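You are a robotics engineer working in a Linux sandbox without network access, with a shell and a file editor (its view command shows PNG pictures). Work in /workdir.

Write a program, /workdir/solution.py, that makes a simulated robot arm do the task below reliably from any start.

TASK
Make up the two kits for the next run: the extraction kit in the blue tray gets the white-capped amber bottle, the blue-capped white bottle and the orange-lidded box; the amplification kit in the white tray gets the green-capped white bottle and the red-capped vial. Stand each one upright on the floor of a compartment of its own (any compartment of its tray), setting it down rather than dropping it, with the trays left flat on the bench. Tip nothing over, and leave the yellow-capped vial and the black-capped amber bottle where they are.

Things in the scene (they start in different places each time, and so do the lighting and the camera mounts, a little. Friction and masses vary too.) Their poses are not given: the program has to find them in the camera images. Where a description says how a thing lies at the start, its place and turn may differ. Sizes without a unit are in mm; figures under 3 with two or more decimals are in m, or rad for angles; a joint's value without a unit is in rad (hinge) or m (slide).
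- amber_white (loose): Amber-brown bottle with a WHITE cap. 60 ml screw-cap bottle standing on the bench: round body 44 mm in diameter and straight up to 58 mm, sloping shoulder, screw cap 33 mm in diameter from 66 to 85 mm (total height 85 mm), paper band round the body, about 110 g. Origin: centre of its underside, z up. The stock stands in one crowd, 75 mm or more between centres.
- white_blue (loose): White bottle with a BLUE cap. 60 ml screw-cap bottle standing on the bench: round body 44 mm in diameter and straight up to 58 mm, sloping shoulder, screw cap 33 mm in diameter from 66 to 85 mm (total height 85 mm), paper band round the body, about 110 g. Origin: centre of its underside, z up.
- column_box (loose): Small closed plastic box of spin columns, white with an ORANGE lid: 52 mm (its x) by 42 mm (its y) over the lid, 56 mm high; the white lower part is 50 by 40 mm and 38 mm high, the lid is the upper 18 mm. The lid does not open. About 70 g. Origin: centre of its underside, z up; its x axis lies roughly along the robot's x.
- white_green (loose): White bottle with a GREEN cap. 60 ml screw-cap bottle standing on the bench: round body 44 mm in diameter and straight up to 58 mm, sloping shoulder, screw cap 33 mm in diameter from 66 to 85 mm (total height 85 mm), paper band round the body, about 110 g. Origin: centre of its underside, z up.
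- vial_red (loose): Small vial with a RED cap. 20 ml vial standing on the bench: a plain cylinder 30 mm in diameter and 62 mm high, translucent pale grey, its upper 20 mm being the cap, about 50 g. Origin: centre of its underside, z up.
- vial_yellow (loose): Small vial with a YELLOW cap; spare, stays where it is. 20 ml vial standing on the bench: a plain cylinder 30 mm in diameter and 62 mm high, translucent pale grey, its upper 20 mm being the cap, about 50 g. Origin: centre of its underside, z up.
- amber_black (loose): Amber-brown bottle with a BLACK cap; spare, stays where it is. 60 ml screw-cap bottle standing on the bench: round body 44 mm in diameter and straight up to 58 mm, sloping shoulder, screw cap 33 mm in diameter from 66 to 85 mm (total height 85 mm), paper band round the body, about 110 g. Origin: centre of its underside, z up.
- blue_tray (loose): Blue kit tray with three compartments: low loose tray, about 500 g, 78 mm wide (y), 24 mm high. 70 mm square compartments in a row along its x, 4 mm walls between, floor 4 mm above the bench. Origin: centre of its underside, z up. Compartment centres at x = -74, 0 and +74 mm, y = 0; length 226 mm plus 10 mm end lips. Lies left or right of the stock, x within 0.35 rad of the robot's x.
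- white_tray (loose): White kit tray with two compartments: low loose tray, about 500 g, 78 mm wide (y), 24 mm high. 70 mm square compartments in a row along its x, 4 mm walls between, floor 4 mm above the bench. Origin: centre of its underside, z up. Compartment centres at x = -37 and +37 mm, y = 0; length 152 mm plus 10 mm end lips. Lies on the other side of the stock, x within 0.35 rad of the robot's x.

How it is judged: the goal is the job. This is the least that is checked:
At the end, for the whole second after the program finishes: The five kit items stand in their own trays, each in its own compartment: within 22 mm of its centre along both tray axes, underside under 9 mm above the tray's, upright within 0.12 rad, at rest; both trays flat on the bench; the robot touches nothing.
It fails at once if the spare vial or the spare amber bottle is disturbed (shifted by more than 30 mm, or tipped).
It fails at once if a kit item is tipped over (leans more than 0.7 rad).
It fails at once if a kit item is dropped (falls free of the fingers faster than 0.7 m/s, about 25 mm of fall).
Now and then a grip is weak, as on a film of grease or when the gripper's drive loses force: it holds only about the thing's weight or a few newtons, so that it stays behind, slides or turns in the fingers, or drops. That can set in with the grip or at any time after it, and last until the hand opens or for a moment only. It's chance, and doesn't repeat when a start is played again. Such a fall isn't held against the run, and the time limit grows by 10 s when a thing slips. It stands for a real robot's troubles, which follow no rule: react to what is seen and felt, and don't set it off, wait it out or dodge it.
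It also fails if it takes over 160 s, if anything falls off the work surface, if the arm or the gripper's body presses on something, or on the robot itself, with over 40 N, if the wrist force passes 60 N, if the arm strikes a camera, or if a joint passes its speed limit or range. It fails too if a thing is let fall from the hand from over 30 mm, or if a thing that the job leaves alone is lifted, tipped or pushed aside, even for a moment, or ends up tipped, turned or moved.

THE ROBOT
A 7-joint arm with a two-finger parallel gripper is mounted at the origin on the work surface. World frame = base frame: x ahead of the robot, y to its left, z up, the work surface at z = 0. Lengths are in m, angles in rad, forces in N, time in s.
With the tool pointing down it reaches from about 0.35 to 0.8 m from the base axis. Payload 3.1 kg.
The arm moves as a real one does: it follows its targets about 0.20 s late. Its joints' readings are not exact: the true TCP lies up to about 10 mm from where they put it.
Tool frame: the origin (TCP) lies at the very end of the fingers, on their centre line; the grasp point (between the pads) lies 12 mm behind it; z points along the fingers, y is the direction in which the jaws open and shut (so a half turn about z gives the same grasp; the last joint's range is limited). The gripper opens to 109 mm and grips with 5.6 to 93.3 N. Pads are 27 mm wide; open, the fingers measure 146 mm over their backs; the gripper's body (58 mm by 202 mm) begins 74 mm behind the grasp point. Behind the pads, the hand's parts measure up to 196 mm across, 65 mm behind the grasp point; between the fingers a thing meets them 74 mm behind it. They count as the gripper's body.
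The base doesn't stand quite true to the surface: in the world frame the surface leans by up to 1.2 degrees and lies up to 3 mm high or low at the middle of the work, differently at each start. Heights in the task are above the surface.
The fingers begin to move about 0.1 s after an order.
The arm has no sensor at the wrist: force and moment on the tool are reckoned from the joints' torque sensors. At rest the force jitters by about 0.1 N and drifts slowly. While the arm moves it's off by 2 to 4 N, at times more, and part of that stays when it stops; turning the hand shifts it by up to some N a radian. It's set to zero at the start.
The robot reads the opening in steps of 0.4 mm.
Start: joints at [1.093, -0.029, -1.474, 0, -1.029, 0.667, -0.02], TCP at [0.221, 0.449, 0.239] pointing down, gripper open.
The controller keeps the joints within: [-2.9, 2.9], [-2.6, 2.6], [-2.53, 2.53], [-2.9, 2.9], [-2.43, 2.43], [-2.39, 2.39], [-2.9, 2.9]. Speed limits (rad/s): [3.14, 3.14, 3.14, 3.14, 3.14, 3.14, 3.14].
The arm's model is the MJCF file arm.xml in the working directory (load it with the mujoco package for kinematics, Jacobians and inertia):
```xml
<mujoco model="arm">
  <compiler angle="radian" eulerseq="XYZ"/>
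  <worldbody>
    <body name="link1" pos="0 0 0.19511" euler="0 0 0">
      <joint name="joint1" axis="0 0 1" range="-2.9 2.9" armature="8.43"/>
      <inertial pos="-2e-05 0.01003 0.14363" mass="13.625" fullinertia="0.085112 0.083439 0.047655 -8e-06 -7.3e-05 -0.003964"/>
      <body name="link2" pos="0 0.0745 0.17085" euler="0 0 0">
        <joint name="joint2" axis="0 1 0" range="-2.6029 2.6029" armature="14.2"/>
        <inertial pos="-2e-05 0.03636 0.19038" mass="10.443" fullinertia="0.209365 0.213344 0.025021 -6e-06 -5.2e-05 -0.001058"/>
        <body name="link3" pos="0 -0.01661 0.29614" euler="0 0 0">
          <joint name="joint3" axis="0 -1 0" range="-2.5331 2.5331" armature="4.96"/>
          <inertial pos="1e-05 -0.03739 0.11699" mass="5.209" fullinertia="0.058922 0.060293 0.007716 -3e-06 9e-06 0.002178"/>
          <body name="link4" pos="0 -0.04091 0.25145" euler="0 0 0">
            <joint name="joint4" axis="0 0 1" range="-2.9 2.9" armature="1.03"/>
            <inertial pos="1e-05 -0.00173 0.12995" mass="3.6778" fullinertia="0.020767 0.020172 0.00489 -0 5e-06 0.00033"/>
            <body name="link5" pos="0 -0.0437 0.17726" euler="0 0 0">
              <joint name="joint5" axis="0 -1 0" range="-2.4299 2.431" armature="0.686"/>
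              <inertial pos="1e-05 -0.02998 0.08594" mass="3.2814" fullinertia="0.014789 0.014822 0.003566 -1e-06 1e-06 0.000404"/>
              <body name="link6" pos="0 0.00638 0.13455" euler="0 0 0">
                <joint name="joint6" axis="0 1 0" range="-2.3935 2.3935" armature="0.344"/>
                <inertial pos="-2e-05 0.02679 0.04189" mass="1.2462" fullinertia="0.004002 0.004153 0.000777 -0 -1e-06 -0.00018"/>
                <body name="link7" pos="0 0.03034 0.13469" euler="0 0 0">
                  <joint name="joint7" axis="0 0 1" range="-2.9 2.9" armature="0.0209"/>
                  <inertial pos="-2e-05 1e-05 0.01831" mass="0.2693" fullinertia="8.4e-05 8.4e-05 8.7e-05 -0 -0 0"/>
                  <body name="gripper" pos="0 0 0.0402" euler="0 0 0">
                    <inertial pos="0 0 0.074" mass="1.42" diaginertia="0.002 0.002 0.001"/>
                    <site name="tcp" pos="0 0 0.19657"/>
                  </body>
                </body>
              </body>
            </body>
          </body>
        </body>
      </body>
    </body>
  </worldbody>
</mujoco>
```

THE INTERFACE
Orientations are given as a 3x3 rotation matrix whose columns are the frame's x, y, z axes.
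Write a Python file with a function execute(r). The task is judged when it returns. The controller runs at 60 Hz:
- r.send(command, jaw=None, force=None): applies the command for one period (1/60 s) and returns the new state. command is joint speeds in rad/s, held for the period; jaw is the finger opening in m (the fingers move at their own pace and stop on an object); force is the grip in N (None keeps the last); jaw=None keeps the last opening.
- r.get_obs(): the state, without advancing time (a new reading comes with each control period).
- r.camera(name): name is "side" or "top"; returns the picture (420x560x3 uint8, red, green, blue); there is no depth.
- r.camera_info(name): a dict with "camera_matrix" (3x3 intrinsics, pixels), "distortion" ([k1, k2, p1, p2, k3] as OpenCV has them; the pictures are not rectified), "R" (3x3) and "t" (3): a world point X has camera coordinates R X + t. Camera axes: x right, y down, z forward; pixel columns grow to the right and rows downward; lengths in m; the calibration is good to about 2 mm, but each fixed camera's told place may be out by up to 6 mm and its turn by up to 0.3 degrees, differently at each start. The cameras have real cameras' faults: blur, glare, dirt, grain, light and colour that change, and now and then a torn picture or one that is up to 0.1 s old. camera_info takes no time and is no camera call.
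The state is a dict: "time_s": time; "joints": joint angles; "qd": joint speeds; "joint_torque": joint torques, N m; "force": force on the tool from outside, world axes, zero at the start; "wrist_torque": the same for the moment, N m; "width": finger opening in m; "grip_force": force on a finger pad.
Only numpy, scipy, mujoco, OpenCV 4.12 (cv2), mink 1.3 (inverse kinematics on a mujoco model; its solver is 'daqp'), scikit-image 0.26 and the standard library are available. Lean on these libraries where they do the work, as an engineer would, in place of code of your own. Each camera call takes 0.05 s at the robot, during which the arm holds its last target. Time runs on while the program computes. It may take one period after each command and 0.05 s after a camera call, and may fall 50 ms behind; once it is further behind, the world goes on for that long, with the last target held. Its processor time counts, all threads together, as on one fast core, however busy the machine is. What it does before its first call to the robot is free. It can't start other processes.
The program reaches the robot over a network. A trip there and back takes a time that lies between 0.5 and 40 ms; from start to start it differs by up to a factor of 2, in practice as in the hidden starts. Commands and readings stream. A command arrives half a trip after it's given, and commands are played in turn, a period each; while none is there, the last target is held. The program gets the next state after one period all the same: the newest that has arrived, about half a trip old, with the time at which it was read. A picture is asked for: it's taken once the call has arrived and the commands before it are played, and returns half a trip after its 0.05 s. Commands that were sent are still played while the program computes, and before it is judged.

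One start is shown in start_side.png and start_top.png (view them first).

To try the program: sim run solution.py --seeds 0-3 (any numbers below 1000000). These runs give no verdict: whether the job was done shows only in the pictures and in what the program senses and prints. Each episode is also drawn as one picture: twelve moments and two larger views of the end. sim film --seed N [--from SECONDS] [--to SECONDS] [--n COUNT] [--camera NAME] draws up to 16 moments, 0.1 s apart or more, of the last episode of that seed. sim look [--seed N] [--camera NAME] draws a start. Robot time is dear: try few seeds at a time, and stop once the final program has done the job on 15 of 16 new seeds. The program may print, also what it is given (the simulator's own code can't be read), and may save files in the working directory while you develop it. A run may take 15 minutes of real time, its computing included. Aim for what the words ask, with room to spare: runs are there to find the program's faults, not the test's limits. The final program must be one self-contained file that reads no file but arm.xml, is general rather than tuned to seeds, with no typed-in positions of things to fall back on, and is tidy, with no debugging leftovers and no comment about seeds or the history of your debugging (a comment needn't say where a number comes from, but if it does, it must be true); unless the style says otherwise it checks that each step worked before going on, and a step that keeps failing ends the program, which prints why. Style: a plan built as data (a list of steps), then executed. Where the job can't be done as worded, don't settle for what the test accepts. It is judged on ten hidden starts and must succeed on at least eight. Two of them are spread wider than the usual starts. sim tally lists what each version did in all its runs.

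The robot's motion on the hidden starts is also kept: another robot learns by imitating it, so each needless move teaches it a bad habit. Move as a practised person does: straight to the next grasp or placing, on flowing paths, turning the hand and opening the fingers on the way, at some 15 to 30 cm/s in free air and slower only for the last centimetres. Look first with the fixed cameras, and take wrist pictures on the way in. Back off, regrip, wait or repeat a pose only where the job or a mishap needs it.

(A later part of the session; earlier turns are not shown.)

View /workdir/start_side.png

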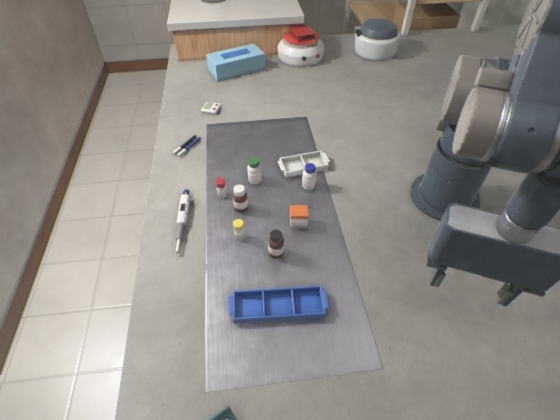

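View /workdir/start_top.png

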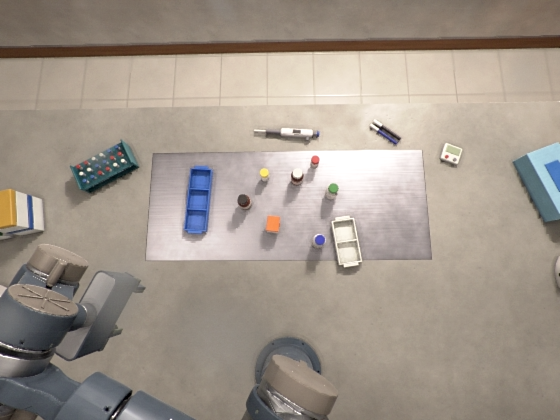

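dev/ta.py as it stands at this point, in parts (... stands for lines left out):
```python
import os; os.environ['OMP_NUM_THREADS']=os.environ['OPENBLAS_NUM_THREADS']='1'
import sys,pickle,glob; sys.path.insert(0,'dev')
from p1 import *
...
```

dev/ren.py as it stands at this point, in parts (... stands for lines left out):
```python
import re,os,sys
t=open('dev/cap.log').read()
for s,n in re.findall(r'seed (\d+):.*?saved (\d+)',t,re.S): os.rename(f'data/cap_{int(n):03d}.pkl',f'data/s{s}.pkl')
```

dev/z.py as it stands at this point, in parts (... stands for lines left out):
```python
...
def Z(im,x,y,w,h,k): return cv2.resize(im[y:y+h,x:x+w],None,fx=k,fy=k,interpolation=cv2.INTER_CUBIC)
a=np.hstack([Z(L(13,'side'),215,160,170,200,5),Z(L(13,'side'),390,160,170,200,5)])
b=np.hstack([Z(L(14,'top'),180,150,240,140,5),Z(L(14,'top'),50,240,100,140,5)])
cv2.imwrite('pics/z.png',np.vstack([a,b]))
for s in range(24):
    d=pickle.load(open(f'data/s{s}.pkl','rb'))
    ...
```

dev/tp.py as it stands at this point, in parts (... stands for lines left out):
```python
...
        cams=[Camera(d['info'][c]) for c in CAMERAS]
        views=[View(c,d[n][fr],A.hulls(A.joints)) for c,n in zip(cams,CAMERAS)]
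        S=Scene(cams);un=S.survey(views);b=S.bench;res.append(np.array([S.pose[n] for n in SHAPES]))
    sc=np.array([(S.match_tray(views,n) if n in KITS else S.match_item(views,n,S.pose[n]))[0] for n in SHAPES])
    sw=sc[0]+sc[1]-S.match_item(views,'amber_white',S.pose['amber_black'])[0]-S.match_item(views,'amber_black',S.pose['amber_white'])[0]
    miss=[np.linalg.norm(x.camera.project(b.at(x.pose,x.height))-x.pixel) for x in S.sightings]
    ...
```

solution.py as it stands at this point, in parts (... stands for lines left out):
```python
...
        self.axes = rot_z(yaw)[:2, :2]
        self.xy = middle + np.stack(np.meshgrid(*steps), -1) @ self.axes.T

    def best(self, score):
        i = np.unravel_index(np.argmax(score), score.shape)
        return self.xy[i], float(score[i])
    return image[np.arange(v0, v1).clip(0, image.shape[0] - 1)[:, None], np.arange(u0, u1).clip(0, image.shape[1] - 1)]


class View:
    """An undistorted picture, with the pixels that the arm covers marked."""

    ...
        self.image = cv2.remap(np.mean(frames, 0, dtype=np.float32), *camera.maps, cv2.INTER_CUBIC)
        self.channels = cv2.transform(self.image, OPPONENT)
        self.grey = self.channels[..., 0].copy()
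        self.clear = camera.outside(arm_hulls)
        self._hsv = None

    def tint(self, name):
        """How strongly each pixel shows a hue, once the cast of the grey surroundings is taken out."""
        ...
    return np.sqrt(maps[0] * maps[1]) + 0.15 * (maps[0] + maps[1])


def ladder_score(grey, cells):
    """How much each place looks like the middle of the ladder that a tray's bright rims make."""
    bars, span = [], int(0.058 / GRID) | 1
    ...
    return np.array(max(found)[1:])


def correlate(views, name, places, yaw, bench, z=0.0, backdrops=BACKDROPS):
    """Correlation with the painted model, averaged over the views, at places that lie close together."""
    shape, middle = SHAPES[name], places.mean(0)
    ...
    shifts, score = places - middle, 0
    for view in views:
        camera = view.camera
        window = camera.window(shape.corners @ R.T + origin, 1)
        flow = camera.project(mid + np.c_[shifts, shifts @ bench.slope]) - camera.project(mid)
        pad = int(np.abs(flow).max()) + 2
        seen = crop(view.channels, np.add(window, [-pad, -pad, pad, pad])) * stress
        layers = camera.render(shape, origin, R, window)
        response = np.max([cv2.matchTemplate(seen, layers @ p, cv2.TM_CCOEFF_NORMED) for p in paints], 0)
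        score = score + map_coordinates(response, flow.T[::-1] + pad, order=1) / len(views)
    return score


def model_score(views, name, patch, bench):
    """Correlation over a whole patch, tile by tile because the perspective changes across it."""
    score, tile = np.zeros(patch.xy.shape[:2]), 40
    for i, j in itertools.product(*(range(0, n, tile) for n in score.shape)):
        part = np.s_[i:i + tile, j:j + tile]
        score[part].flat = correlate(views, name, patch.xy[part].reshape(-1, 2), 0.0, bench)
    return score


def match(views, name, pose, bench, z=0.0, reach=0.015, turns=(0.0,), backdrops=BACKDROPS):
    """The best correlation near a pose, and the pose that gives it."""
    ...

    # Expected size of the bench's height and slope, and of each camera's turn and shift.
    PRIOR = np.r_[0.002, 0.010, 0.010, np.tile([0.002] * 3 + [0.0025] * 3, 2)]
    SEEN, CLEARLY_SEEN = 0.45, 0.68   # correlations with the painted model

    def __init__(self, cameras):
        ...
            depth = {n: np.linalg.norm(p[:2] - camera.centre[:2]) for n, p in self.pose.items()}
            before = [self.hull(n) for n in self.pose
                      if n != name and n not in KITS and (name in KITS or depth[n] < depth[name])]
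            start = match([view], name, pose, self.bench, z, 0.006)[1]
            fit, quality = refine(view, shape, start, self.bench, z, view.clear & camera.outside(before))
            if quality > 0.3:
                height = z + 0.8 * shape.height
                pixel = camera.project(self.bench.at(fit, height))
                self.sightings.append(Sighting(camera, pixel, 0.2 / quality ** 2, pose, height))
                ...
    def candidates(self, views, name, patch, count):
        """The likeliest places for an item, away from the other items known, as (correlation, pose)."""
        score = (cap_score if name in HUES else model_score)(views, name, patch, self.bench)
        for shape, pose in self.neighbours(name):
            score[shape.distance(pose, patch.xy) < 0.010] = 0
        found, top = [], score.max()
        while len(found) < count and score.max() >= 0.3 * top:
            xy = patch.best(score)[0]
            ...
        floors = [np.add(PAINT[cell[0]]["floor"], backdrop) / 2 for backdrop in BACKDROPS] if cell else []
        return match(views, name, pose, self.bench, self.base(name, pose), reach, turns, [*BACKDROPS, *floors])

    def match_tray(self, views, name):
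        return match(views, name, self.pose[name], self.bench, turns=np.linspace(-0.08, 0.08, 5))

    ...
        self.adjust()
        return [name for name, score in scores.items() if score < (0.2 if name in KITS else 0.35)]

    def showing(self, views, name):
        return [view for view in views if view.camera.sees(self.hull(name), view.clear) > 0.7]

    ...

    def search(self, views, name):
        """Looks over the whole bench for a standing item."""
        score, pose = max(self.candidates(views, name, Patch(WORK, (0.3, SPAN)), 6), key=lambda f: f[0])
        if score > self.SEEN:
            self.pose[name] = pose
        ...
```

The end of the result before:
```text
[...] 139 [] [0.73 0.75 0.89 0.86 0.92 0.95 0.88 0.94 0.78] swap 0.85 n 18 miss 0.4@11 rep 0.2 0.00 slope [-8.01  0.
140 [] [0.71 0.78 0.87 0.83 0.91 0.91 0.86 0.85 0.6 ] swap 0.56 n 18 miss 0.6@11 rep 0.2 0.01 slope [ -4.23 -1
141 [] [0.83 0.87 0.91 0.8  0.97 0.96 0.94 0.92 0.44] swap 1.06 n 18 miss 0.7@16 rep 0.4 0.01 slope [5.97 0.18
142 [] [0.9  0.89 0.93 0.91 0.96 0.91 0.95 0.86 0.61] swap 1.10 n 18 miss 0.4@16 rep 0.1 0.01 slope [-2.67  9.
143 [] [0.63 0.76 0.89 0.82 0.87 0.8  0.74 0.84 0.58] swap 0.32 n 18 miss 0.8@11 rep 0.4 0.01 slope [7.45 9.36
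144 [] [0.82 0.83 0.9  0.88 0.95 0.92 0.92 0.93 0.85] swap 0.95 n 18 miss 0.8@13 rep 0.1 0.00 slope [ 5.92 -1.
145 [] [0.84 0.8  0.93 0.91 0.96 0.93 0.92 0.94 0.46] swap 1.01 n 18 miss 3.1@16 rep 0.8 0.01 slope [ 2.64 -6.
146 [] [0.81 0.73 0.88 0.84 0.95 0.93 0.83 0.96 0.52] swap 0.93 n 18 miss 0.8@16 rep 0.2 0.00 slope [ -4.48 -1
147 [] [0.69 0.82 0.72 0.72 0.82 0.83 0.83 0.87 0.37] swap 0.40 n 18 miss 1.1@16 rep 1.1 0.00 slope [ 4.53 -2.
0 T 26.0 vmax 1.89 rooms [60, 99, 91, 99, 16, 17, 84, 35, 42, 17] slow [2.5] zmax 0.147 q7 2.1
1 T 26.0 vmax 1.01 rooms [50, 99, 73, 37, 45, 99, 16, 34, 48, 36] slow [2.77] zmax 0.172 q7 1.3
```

```bash
cd /workdir; cat > dev/zt.py <<'E'
import os; os.environ['OMP_NUM_THREADS']=os.environ['OPENBLAS_NUM_THREADS']='1'
import sys,pickle,time; sys.path[:0]=['.','dev']
from solution import *
T=[]
for a in sys.argv[1:]:
    s,n=(a+':white_tray').split(':')[:2]
    d=pickle.load(open(f'data/s{s}.pkl','rb'))
    class R: get_obs=lambda s:d['obs']
    A=Arm(R());cams=[Camera(d['info'][c]) for c in CAMERAS]
    views=[View(c,d[k][:2],A.hulls(A.joints)) for c,k in zip(cams,CAMERAS)]
    S=Scene(cams);S.survey(views);b=S.bench;p=S.pose[n]
    print(a,p.round(3),[(cams.index(x.camera),round(x.sigma,2),(x.camera.project(b.at(x.pose,x.height))-x.pixel).round(1)) for x in S.sightings if x.pose is p])
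    for v in views:
        K=4;im=cv2.resize(v.image.clip(0,255).astype(np.uint8)[...,::-1],None,fx=K,fy=K,interpolation=cv2.INTER_CUBIC)
        for l,pts,_ in SHAPES[n].parts:
            if l in('cap top','rim'):
                uv=(v.camera.project(pts@b.frame(p[2]).T+b.at(p))+.5)*K-.5
                for u in uv: cv2.circle(im,tuple((u*16).astype(int)),16,(255,0,255),-1,cv2.LINE_AA,4)
        im=cv2.getRectSubPix(im,(320,280),tuple(v.camera.project(b.at(p,.02))*K));cv2.putText(im,s,(5,25),0,.8,(0,0,255),2);T.append(im)
T+=[T[0]*0]*(-len(T)%6)
cv2.imwrite('pics/z.png',np.vstack([np.hstack(T[i:i+6]) for i in range(0,len(T),6)]))
E
python dev/zt.py 102 12 119 129 145 147 111 5 109 14 136 138 104:vial_yellow 104:white_blue 134:white_blue 108:white_blue 104:white_green 108:white_green
```

View /workdir/pics/z.png

```text
102 [ 0.595  0.092 -0.472] [(1, np.float64(2.06), array([0., 0.]))]
12 [ 0.44  -0.386 -0.261] [(0, np.float64(0.73), array([-0.1,  2.7])), (1, np.float64(0.29), array([-0.2,  0. ]))]
119 [0.379 0.418 0.053] [(0, np.float64(0.37), array([-0.2, -0.5])), (1, np.float64(0.9), array([ 2.9, -1.4]))]
129 [0.426 0.242 0.323] [(0, np.float64(0.54), array([-1.6, -3. ])), (1, np.float64(0.45), array([ 0.6, -1.3]))]
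145 [ 0.457 -0.311 -0.306] [(0, np.float64(0.72), array([-1.3,  2.8])), (1, np.float64(0.56), array([-1.2, -1.4]))]
147 [ 0.431  0.241 -0.178] [(0, np.float64(0.65), array([-1. , -0.4])), (1, np.float64(0.43), array([ 0.1, -0.4]))]
111 [0.425 0.251 0.192] [(0, np.float64(0.57), array([-1. , -1.6])), (1, np.float64(0.46), array([ 0.5, -0.7]))]
5 [ 0.436  0.408 -0.249] [(0, np.float64(0.52), array([-0.4, -0. ])), (1, np.float64(0.47), array([-0. , -0.2]))]
109 [ 0.597  0.285 -0.341] [(0, np.float64(0.34), array([-0.5, -0.8])), (1, np.float64(0.44), array([ 0.7, -0.9]))]
14 [0.426 0.249 0.166] [(0, np.float64(0.51), array([-0.8, -0.7])), (1, np.float64(0.33), array([ 0.2, -0.3]))]
136 [0.45  0.347 0.207] [(0, np.float64(0.43), array([-0.2, -0.8])), (1, np.float64(0.63), array([ 1.3, -0.7]))]
138 [0.482 0.298 0.216] [(0, np.float64(0.38), array([-0.4, -0.8])), (1, np.float64(0.49), array([ 0.7, -0.8]))]
104:vial_yellow [0.43  0.122 0.   ] [(0, np.float64(0.23), array([-0.1, -0.1])), (1, np.float64(0.72), array([ 0.3, -4.9]))]
104:white_blue [0.573 0.153 0.   ] [(0, np.float64(0.27), array([ 0. , -0.1])), (1, np.float64(0.32), array([0.1, 0. ]))]
134:white_blue [ 0.44 -0.11  0.  ] [(0, np.float64(0.31), array([0.2, 0.5])), (1, np.float64(0.51), array([-2.8,  2. ]))]
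108:white_blue [ 0.64  -0.183  0.   ] [(0, np.float64(0.28), array([ 0.5, -0.3])), (1, np.float64(0.29), array([0.4, 2.5]))]
104:white_green [0.433 0.012 0.   ] [(0, np.float64(0.36), array([0.6, 0.4])), (1, np.float64(0.25), array([-0.1,  0.4]))]
108:white_green [0.664 0.017 0.   ] [(0, np.float64(0.26), array([-0. , -0.1])), (1, np.float64(0.37), array([ 0.2, -0.1]))]
```

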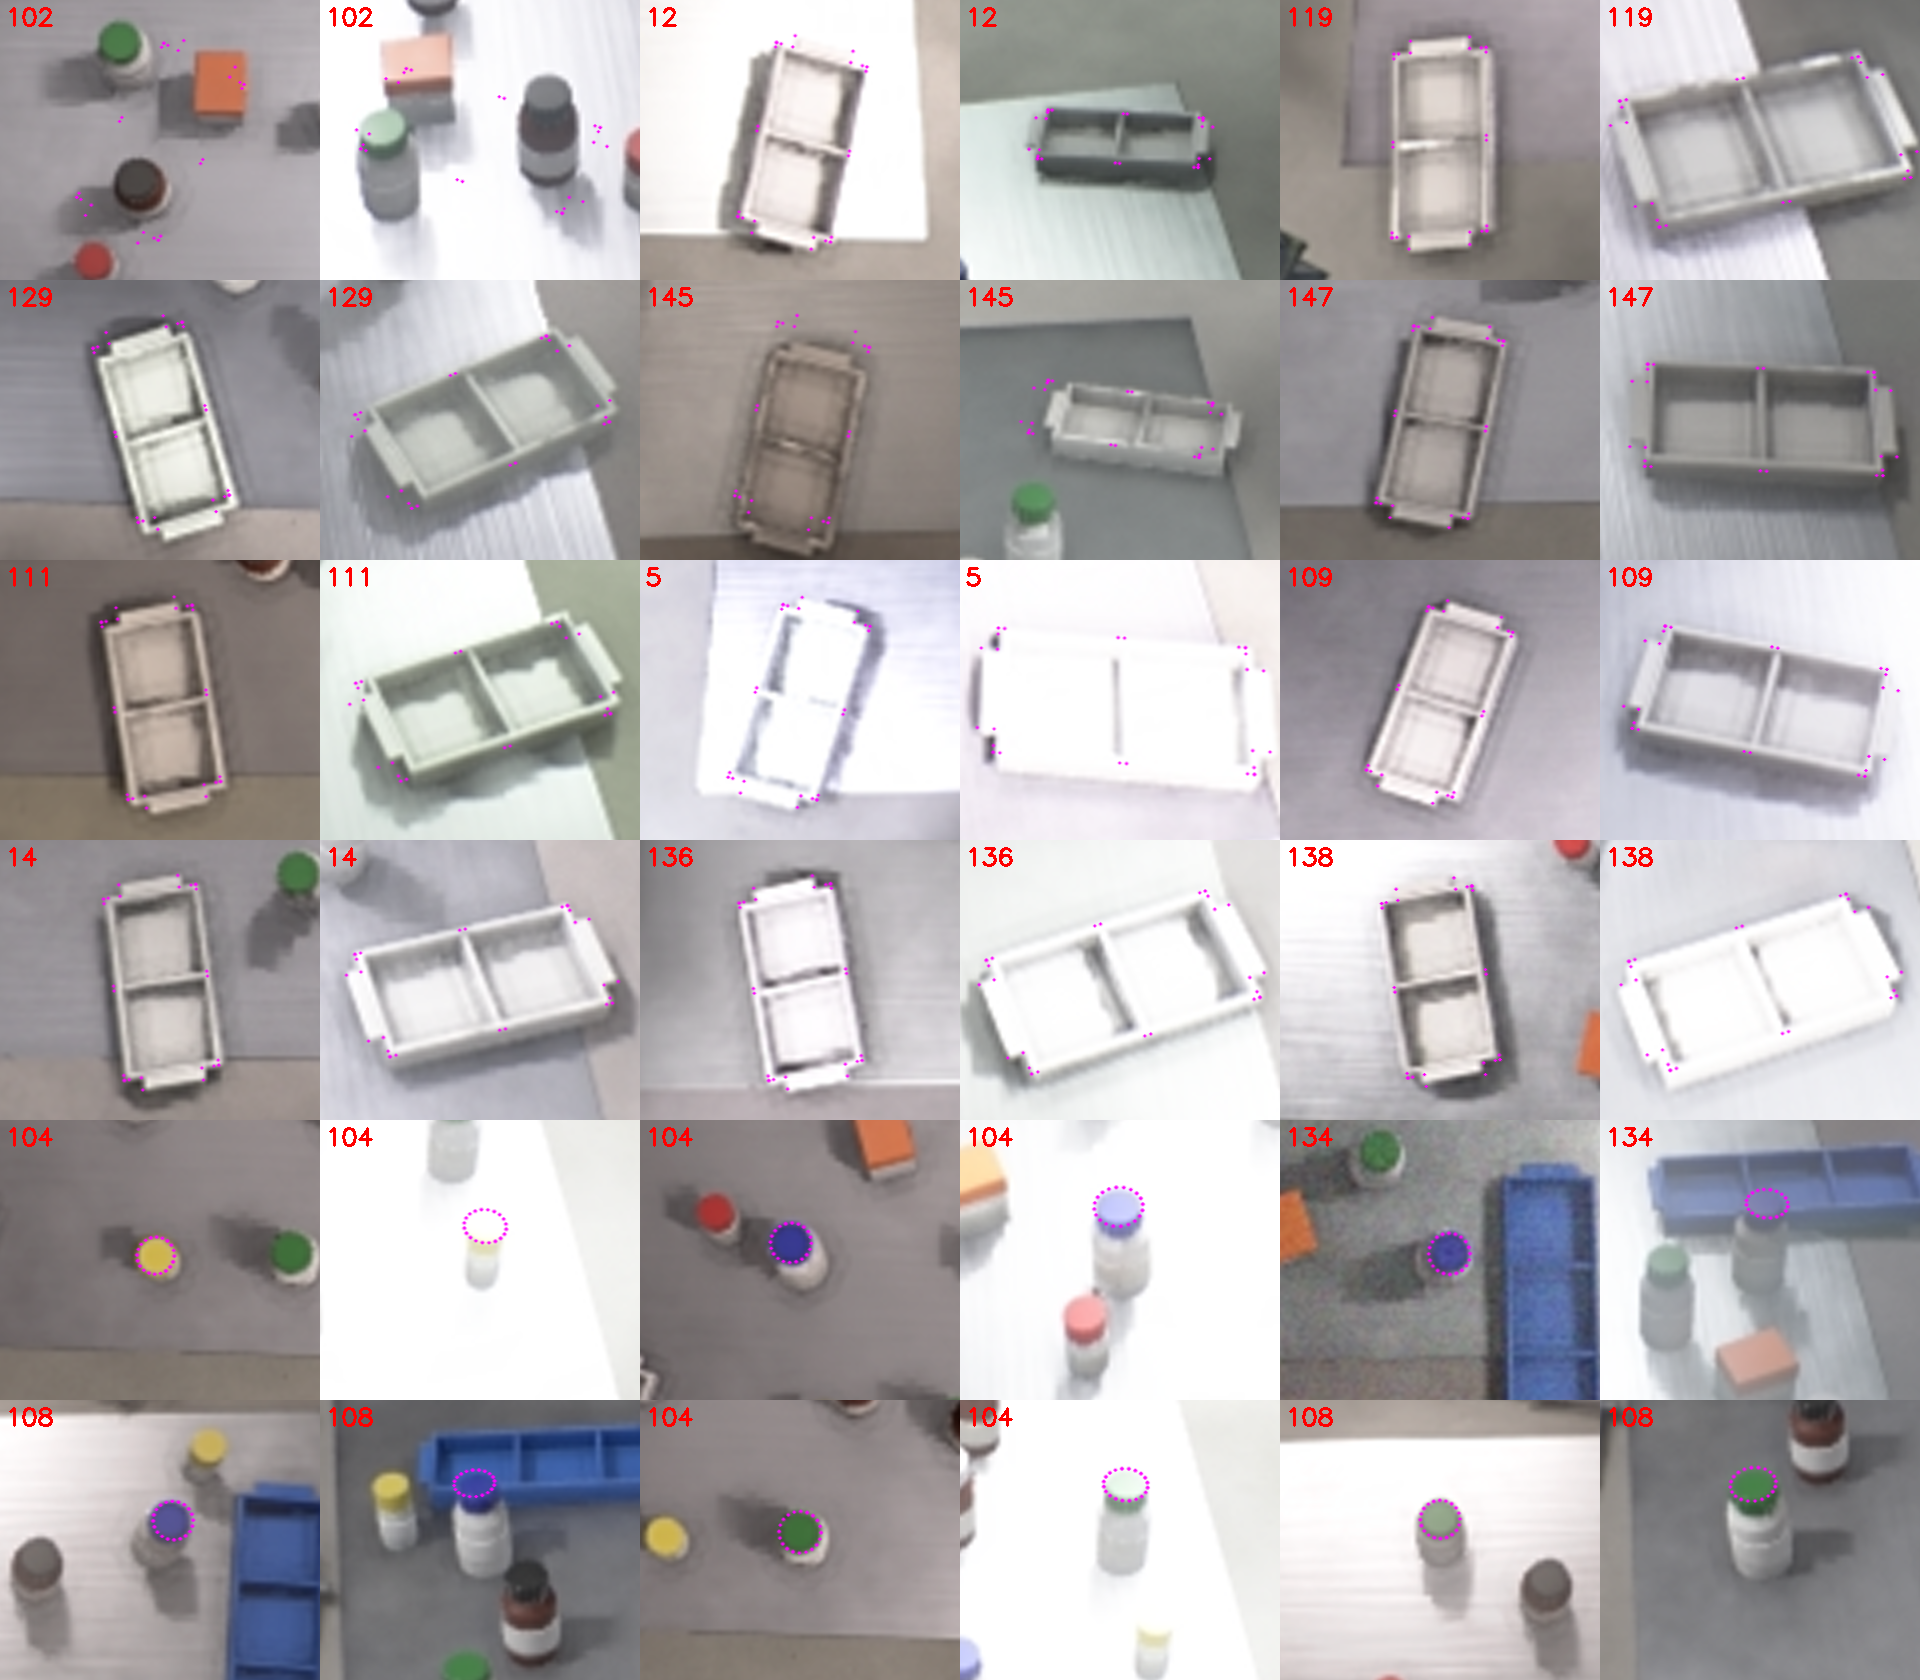

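```bash
cd /workdir; python - <<'E'
s=open('solution.py').read()
def rep(a,b):
    global s
    assert s.count(a)==1,(s.count(a),a); s=s.replace(a,b)
def between(a,b,new):
    global s
    i=s.index(a);j=s.index(b,i); s=s[:i]+new+s[j:]
rep('''class View:''','''def fine_lines(grey):
    """Thin bright and dark lines, with their strength evened out so that glare does not outweigh them."""
    detail = cv2.GaussianBlur(grey, (0, 0), 0.5) - cv2.GaussianBlur(grey, (0, 0), 1.3)
    return detail / np.sqrt(cv2.GaussianBlur(detail * detail, (0, 0), 2.5) + 4)


class View:''')
rep('''        self.clear = camera.outside(arm_hulls)
''','''        self.clear = camera.outside(arm_hulls)
        self.lines = fine_lines(self.grey) * self.clear
''')
between('def ladder_score','def correlate','''def ladder_score(lines, cells):
    """How much each place looks like the middle of the ladder that a tray's bright rims make."""
    bars, span = [], int(0.058 / GRID) | 1
    lengthwise = [(c, s * 0.037) for c in cells for s in (-1, 1)]
    across = [(x - 0.037, 0) for x in (*cells, cells[-1] + 0.074)]
    for axis, offsets in enumerate((lengthwise, across)):
        ridge = cv2.dilate(cv2.blur(lines, (1, span) if axis else (span, 1)), np.ones((3, 3)))
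        bars += [np.roll(ridge, (-round(y / GRID), -round(x / GRID)), (0, 1)) for x, y in offsets]
    return np.mean(bars, 0) + 0.5 * np.min(bars, 0)


def tray_candidates(views, name, y_range, bench):
    """Rough poses of a tray that lies within a range of y, one for each turn, the likeliest first."""
    cells = SHAPES[name].cells
    size = np.array([int(len(cells) * 0.074 / GRID) | 1, int(0.070 / GRID) | 1])
    middle, half = np.array([WORK[0], np.mean(y_range)]), np.array([0.28, np.ptp(y_range) / 2])
    images = [view.tint(name) if name in HUES else view.lines for view in views]
    found = []
    for yaw in np.linspace(-0.6, 0.6, 9 if name in HUES else 17):
        patch = Patch(middle, np.abs(rot_z(yaw)[:2, :2]) @ half + [0.06, 0.03], yaw)
        plans = [view.plan(image, patch, RIM, bench) for view, image in zip(views, images)]
        if name in HUES:
            score = cv2.blur(sum(plans), size) - cv2.blur(sum(plans), size + 14)
        else:
            score = sum(ladder_score(plan, cells) for plan in plans)
        off = np.abs(patch.xy - middle)
        xy, best = patch.best(np.where((off[..., 0] < half[0]) & (off[..., 1] < half[1]), score, -np.inf))
        found.append((best, *xy, yaw))
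    return np.array(sorted(found, reverse=True))[:, 1:]


''')
between('''        window = camera.window(shape.corners @ R.T + origin, 1)''','''    return score


def model_score''','''        window = camera.window(shape.corners @ R.T + origin, 1)
        flow = camera.project(mid + np.c_[shifts, shifts @ bench.slope]) - camera.project(mid)
        pad = int(np.abs(flow).max()) + 2
        around = np.add(window, [-pad, -pad, pad, pad])
        layers = camera.render(shape, origin, R, window)
        if name == "white_tray":   # only its thin rims and shaded walls stand out from the mat
            seen, models = crop(view.lines, around), [fine_lines(layers @ paints[0][:, 0])]
        else:
            seen, models = crop(view.channels, around) * stress, [layers @ p for p in paints]
        response = np.max([cv2.matchTemplate(seen, model, cv2.TM_CCOEFF_NORMED) for model in models], 0)
        score = score + map_coordinates(response, flow.T[::-1] + pad, order=2, mode="nearest") / len(views)
''')
between('''            start = match([view], name''','''                height = z + 0.8''','''            if name == "white_tray":
                score, fit = match([view], name, pose, self.bench, z, 0.005, (-0.02, 0.0, 0.02))
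                quality = np.sqrt(max(score, 0))
            else:
                start = match([view], name, pose, self.bench, z, 0.005)[1]
                fit, quality = refine(view, shape, start, self.bench, z, view.clear & camera.outside(before))
            if quality > 0.3:
''')
between('    def match_tray','    def showing','''    def match_tray(self, views, name, pose):
        return match(views, name, pose, self.bench, turns=(-0.06, -0.03, 0.0, 0.03, 0.06))

    def find_tray(self, views, name, y_range):
        """Checks the likeliest places for a tray against its model; returns the best score."""
        places = []
        for pose in tray_candidates(views, name, y_range, self.bench)[:6]:
            if all(np.linalg.norm(pose[:2] - other[:2]) > 0.012 for other in places):
                places.append(pose)
        pose = max(places, key=lambda p: match(views, name, p, self.bench)[0])
        score, self.pose[name] = self.match_tray(views, name, pose)
        return score

    def survey(self, views):
        """Finds everything at the start; returns the names of the things that were not seen well."""
        # The coloured things come first: they line the cameras up for those that are harder to see.
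        scores = {"blue_tray": self.find_tray(views, "blue_tray", (-SPAN, SPAN))}
        blue = self.pose["blue_tray"][1]
        side = np.sign(blue)
        coloured = ("column_box", "white_green", "white_blue", "vial_yellow", "vial_red")
        scores |= self.assign(views, coloured, Patch.between(blue + 0.06 * side, -0.4 * side))
        for name in scores:
            self.measure(views, name)
        self.adjust()

        stock = np.mean([self.pose[name][1] for name in coloured])
        scores["white_tray"] = self.find_tray(views, "white_tray", (stock - 0.08 * side, -SPAN * side))
        ambers = ("amber_white", "amber_black")
        scores |= self.assign(views, ambers, Patch.between(blue + 0.04 * side, self.pose["white_tray"][1] - 0.04 * side))
        for name in ("white_tray", *ambers):
            self.measure(views, name)
        self.adjust()
        return [name for name, score in scores.items() if score < (0.2 if name in KITS else 0.4)]

''')
rep('''    def best(self, score):''','''    @classmethod
    def between(cls, y0, y1):
        """The strip of the arm's reach between two values of y."""
        return cls(np.array([WORK[0], (y0 + y1) / 2]), (0.27, abs(y1 - y0) / 2))

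    def best(self, score):''')
rep("Patch(WORK, (0.3, SPAN))","Patch.between(-SPAN, SPAN)")
rep('''        for shape, pose in self.neighbours(name):
            score[shape.distance(pose, patch.xy) < 0.010] = 0
''','''        for other, pose in self.pose.items():
            if other != name and (other not in KITS or name not in self.pose):   # trays are empty at the start
                score[SHAPES[other].distance(pose, patch.xy) < 0.008] = 0
''')
rep("SEEN, CLEARLY_SEEN = 0.45, 0.68","SEEN, CLEARLY_SEEN = 0.56, 0.72")
open('solution.py','w').write(s)
E
sed -i 's/S.match_tray(views,n)/S.match_tray(views,n,S.pose[n])/' dev/tp.py
for a in 0 12; do python dev/tp.py $(seq $a $((a+11))) > dev/tp0$a.log & done; python dev/zt.py 102 12 119 129 145 147 111 5 109 14 136 138 0 2 11 18 104 141; wait
for a in 100 112 124 136; do python dev/tp.py $(seq $a $((a+11))) > dev/tp$a.log & done; wait; cat dev/tp0*.log dev/tp1*.log | cut -c1-120; python dev/fake.py 0 1
```

View /workdir/pics/z.png

```text
Traceback (most recent call last):
  File "/workdir/dev/zt.py", line 11, in <module>
    S=Scene(cams);S.survey(views);b=S.bench;p=S.pose[n]
                  ~~~~~~~~^^^^^^^
  File "/workdir/solution.py", line 557, in survey
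    scores |= self.assign(views, coloured, Patch.between(blue + 0.06 * side, -0.4 * side))
              ~~~~~~~~~~~^^^^^^^^^^^^^^^^^^^^^^^^^^^^^^^^^^^^^^^^^^^^^^^^^^^^^^^^^^^^^^^^^
  File "/workdir/solution.py", line 527, in assign
    best = max(itertools.product(*(self.candidates(views, name, patch, 3) for name in names)), key=merit)
               ~~~~~~~~~~~~~~~~~^^^^^^^^^^^^^^^^^^^^^^^^^^^^^^^^^^^^^^^^^^^^^^^^^^^^^^^^^^^^^
  File "/workdir/solution.py", line 527, in <genexpr>
    best = max(itertools.product(*(self.candidates(views, name, patch, 3) for name in names)), key=merit)
                                   ~~~~~~~~~~~~~~~^^^^^^^^^^^^^^^^^^^^^^^
  File "/workdir/solution.py", line 518, in candidates
    found.append(self.match_item(views, name, np.r_[xy, 0.0]))
                 ~~~~~~~~~~~~~~~^^^^^^^^^^^^^^^^^^^^^^^^^^^^^
  File "/workdir/solution.py", line 533, in match_item
    cell = self.cell_at(pose)
  File "/workdir/solution.py", line 442, in cell_at
    if np.abs(local(self.cell(tray, index), xy[:2])).max() < 0.022:
                    ~~~~~~~~~^^^^^^^^^^^^^
  File "/workdir/solution.py", line 435, in cell
    pose = self.pose[tray]
           ~~~~~~~~~^^^^^^
KeyError: 'white_tray'
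Traceback (most recent call last):
  File "/workdir/dev/tp.py", line 13, in <module>
    S=Scene(cams);un=S.survey(views);b=S.bench;res.append(np.array([S.pose[n] for n in SHAPES]))
                     ~~~~~~~~^^^^^^^
  File "/workdir/solution.py", line 557, in survey
    scores |= self.assign(views, coloured, Patch.between(blue + 0.06 * side, -0.4 * side))
              ~~~~~~~~~~~^^^^^^^^^^^^^^^^^^^^^^^^^^^^^^^^^^^^^^^^^^^^^^^^^^^^^^^^^^^^^^^^^
  File "/workdir/solution.py", line 527, in assign
    best = max(itertools.product(*(self.candidates(views, name, patch, 3) for name in names)), key=merit)
               ~~~~~~~~~~~~~~~~~^^^^^^^^^^^^^^^^^^^^^^^^^^^^^^^^^^^^^^^^^^^^^^^^^^^^^^^^^^^^^
  File "/workdir/solution.py", line 527, in <genexpr>
    best = max(itertools.product(*(self.candidates(views, name, patch, 3) for name in names)), key=merit)
                                   ~~~~~~~~~~~~~~~^^^^^^^^^^^^^^^^^^^^^^^
  File "/workdir/solution.py", line 518, in candidates
    found.append(self.match_item(views, name, np.r_[xy, 0.0]))
                 ~~~~~~~~~~~~~~~^^^^^^^^^^^^^^^^^^^^^^^^^^^^^
  File "/workdir/solution.py", line 533, in match_item
    cell = self.cell_at(pose)
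  File "/workdir/solution.py", line 442, in cell_at
    if np.abs(local(self.cell(tray, index), xy[:2])).max() < 0.022:
                    ~~~~~~~~~^^^^^^^^^^^^^
  File "/workdir/solution.py", line 435, in cell
    pose = self.pose[tray]
           ~~~~~~~~~^^^^^^
KeyError: 'white_tray'
Traceback (most recent call last):
  File "/workdir/dev/tp.py", line 13, in <module>
    S=Scene(cams);un=S.survey(views);b=S.bench;res.append(np.array([S.pose[n] for n in SHAPES]))
                     ~~~~~~~~^^^^^^^
  File "/workdir/solution.py", line 557, in survey
    scores |= self.assign(views, coloured, Patch.between(blue + 0.06 * side, -0.4 * side))
              ~~~~~~~~~~~^^^^^^^^^^^^^^^^^^^^^^^^^^^^^^^^^^^^^^^^^^^^^^^^^^^^^^^^^^^^^^^^^
  File "/workdir/solution.py", line 527, in assign
    best = max(itertools.product(*(self.candidates(views, name, patch, 3) for name in names)), key=merit)
               ~~~~~~~~~~~~~~~~~^^^^^^^^^^^^^^^^^^^^^^^^^^^^^^^^^^^^^^^^^^^^^^^^^^^^^^^^^^^^^
  File "/workdir/solution.py", line 527, in <genexpr>
    best = max(itertools.product(*(self.candidates(views, name, patch, 3) for name in names)), key=merit)
                                   ~~~~~~~~~~~~~~~^^^^^^^^^^^^^^^^^^^^^^^
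  File "/workdir/solution.py", line 518, in candidates
    found.append(self.match_item(views, name, np.r_[xy, 0.0]))
                 ~~~~~~~~~~~~~~~^^^^^^^^^^^^^^^^^^^^^^^^^^^^^
  File "/workdir/solution.py", line 533, in match_item
    cell = self.cell_at(pose)
  File "/workdir/solution.py", line 442, in cell_at
    if np.abs(local(self.cell(tray, index), xy[:2])).max() < 0.022:
                    ~~~~~~~~~^^^^^^^^^^^^^
  File "/workdir/solution.py", line 435, in cell
    pose = self.pose[tray]
           ~~~~~~~~~^^^^^^
KeyError: 'white_tray'
Traceback (most recent call last):
  File "/workdir/dev/tp.py", line 13, in <module>
    S=Scene(cams);un=S.survey(views);b=S.bench;res.append(np.array([S.pose[n] for n in SHAPES]))
                     ~~~~~~~~^^^^^^^
  File "/workdir/solution.py", line 557, in survey
    scores |= self.assign(views, coloured, Patch.between(blue + 0.06 * side, -0.4 * side))
              ~~~~~~~~~~~^^^^^^^^^^^^^^^^^^^^^^^^^^^^^^^^^^^^^^^^^^^^^^^^^^^^^^^^^^^^^^^^^
  File "/workdir/solution.py", line 527, in assign
    best = max(itertools.product(*(self.candidates(views, name, patch, 3) for name in names)), key=merit)
               ~~~~~~~~~~~~~~~~~^^^^^^^^^^^^^^^^^^^^^^^^^^^^^^^^^^^^^^^^^^^^^^^^^^^^^^^^^^^^^
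  File "/workdir/solution.py", line 527, in <genexpr>
    best = max(itertools.product(*(self.candidates(views, name, patch, 3) for name in names)), key=merit)
                                   ~~~~~~~~~~~~~~~^^^^^^^^^^^^^^^^^^^^^^^
  File "/workdir/solution.py", line 518, in candidates
    found.append(self.match_item(views, name, np.r_[xy, 0.0]))
                 ~~~~~~~~~~~~~~~^^^^^^^^^^^^^^^^^^^^^^^^^^^^^
  File "/workdir/solution.py", line 533, in match_item
    cell = self.cell_at(pose)
  File "/workdir/solution.py", line 442, in cell_at
    if np.abs(local(self.cell(tray, index), xy[:2])).max() < 0.022:
                    ~~~~~~~~~^^^^^^^^^^^^^
  File "/workdir/solution.py", line 435, in cell
    pose = self.pose[tray]
           ~~~~~~~~~^^^^^^
KeyError: 'white_tray'
Traceback (most recent call last):
  File "/workdir/dev/tp.py", line 13, in <module>
    S=Scene(cams);un=S.survey(views);b=S.bench;res.append(np.array([S.pose[n] for n in SHAPES]))
                     ~~~~~~~~^^^^^^^
  File "/workdir/solution.py", line 557, in survey
    scores |= self.assign(views, coloured, Patch.between(blue + 0.06 * side, -0.4 * side))
              ~~~~~~~~~~~^^^^^^^^^^^^^^^^^^^^^^^^^^^^^^^^^^^^^^^^^^^^^^^^^^^^^^^^^^^^^^^^^
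  File "/workdir/solution.py", line 527, in assign
    best = max(itertools.product(*(self.candidates(views, name, patch, 3) for name in names)), key=merit)
               ~~~~~~~~~~~~~~~~~^^^^^^^^^^^^^^^^^^^^^^^^^^^^^^^^^^^^^^^^^^^^^^^^^^^^^^^^^^^^^
  File "/workdir/solution.py", line 527, in <genexpr>
    best = max(itertools.product(*(self.candidates(views, name, patch, 3) for name in names)), key=merit)
                                   ~~~~~~~~~~~~~~~^^^^^^^^^^^^^^^^^^^^^^^
  File "/workdir/solution.py", line 518, in candidates
    found.append(self.match_item(views, name, np.r_[xy, 0.0]))
                 ~~~~~~~~~~~~~~~^^^^^^^^^^^^^^^^^^^^^^^^^^^^^
  File "/workdir/solution.py", line 533, in match_item
    cell = self.cell_at(pose)
  File "/workdir/solution.py", line 442, in cell_at
    if np.abs(local(self.cell(tray, index), xy[:2])).max() < 0.022:
                    ~~~~~~~~~^^^^^^^^^^^^^
  File "/workdir/solution.py", line 435, in cell
    pose = self.pose[tray]
           ~~~~~~~~~^^^^^^
KeyError: 'white_tray'
Traceback (most recent call last):
  File "/workdir/dev/tp.py", line 13, in <module>
    S=Scene(cams);un=S.survey(views);b=S.bench;res.append(np.array([S.pose[n] for n in SHAPES]))
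                     ~~~~~~~~^^^^^^^
  File "/workdir/solution.py", line 557, in survey
    scores |= self.assign(views, coloured, Patch.between(blue + 0.06 * side, -0.4 * side))
              ~~~~~~~~~~~^^^^^^^^^^^^^^^^^^^^^^^^^^^^^^^^^^^^^^^^^^^^^^^^^^^^^^^^^^^^^^^^^
  File "/workdir/solution.py", line 527, in assign
    best = max(itertools.product(*(self.candidates(views, name, patch, 3) for name in names)), key=merit)
               ~~~~~~~~~~~~~~~~~^^^^^^^^^^^^^^^^^^^^^^^^^^^^^^^^^^^^^^^^^^^^^^^^^^^^^^^^^^^^^
  File "/workdir/solution.py", line 527, in <genexpr>
    best = max(itertools.product(*(self.candidates(views, name, patch, 3) for name in names)), key=merit)
                                   ~~~~~~~~~~~~~~~^^^^^^^^^^^^^^^^^^^^^^^
  File "/workdir/solution.py", line 518, in candidates
    found.append(self.match_item(views, name, np.r_[xy, 0.0]))
                 ~~~~~~~~~~~~~~~^^^^^^^^^^^^^^^^^^^^^^^^^^^^^
  File "/workdir/solution.py", line 533, in match_item
    cell = self.cell_at(pose)
  File "/workdir/solution.py", line 442, in cell_at
    if np.abs(local(self.cell(tray, index), xy[:2])).max() < 0.022:
                    ~~~~~~~~~^^^^^^^^^^^^^
  File "/workdir/solution.py", line 435, in cell
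    pose = self.pose[tray]
           ~~~~~~~~~^^^^^^
KeyError: 'white_tray'
Traceback (most recent call last):
  File "/workdir/dev/tp.py", line 13, in <module>
    S=Scene(cams);un=S.survey(views);b=S.bench;res.append(np.array([S.pose[n] for n in SHAPES]))
                     ~~~~~~~~^^^^^^^
  File "/workdir/solution.py", line 557, in survey
    scores |= self.assign(views, coloured, Patch.between(blue + 0.06 * side, -0.4 * side))
              ~~~~~~~~~~~^^^^^^^^^^^^^^^^^^^^^^^^^^^^^^^^^^^^^^^^^^^^^^^^^^^^^^^^^^^^^^^^^
  File "/workdir/solution.py", line 527, in assign
    best = max(itertools.product(*(self.candidates(views, name, patch, 3) for name in names)), key=merit)
               ~~~~~~~~~~~~~~~~~^^^^^^^^^^^^^^^^^^^^^^^^^^^^^^^^^^^^^^^^^^^^^^^^^^^^^^^^^^^^^
  File "/workdir/solution.py", line 527, in <genexpr>
    best = max(itertools.product(*(self.candidates(views, name, patch, 3) for name in names)), key=merit)
                                   ~~~~~~~~~~~~~~~^^^^^^^^^^^^^^^^^^^^^^^
  File "/workdir/solution.py", line 518, in candidates
    found.append(self.match_item(views, name, np.r_[xy, 0.0]))
                 ~~~~~~~~~~~~~~~^^^^^^^^^^^^^^^^^^^^^^^^^^^^^
  File "/workdir/solution.py", line 533, in match_item
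    cell = self.cell_at(pose)
  File "/workdir/solution.py", line 442, in cell_at
    if np.abs(local(self.cell(tray, index), xy[:2])).max() < 0.022:
                    ~~~~~~~~~^^^^^^^^^^^^^
  File "/workdir/solution.py", line 435, in cell
    pose = self.pose[tray]
           ~~~~~~~~~^^^^^^
KeyError: 'white_tray'
Traceback (most recent call last):
  File "/workdir/dev/fake.py", line 26, in <module>
    J.run();tr=np.array(F.tr)
    ~~~~~^^
  File "/workdir/solution.py", line 921, in run
    self.survey()
    ~~~~~~~~~~~^^
  File "/workdir/solution.py", line 946, in survey
    unseen = self.scene.survey(self.look(frames))
  File "/workdir/solution.py", line 557, in survey
    scores |= self.assign(views, coloured, Patch.between(blue + 0.06 * side, -0.4 * side))
              ~~~~~~~~~~~^^^^^^^^^^^^^^^^^^^^^^^^^^^^^^^^^^^^^^^^^^^^^^^^^^^^^^^^^^^^^^^^^
  File "/workdir/solution.py", line 527, in assign
    best = max(itertools.product(*(self.candidates(views, name, patch, 3) for name in names)), key=merit)
               ~~~~~~~~~~~~~~~~~^^^^^^^^^^^^^^^^^^^^^^^^^^^^^^^^^^^^^^^^^^^^^^^^^^^^^^^^^^^^^
  File "/workdir/solution.py", line 527, in <genexpr>
    best = max(itertools.product(*(self.candidates(views, name, patch, 3) for name in names)), key=merit)
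                                   ~~~~~~~~~~~~~~~^^^^^^^^^^^^^^^^^^^^^^^
  File "/workdir/solution.py", line 518, in candidates
    found.append(self.match_item(views, name, np.r_[xy, 0.0]))
                 ~~~~~~~~~~~~~~~^^^^^^^^^^^^^^^^^^^^^^^^^^^^^
  File "/workdir/solution.py", line 533, in match_item
    cell = self.cell_at(pose)
  File "/workdir/solution.py", line 442, in cell_at
    if np.abs(local(self.cell(tray, index), xy[:2])).max() < 0.022:
                    ~~~~~~~~~^^^^^^^^^^^^^
  File "/workdir/solution.py", line 435, in cell
    pose = self.pose[tray]
           ~~~~~~~~~^^^^^^
KeyError: 'white_tray'
```

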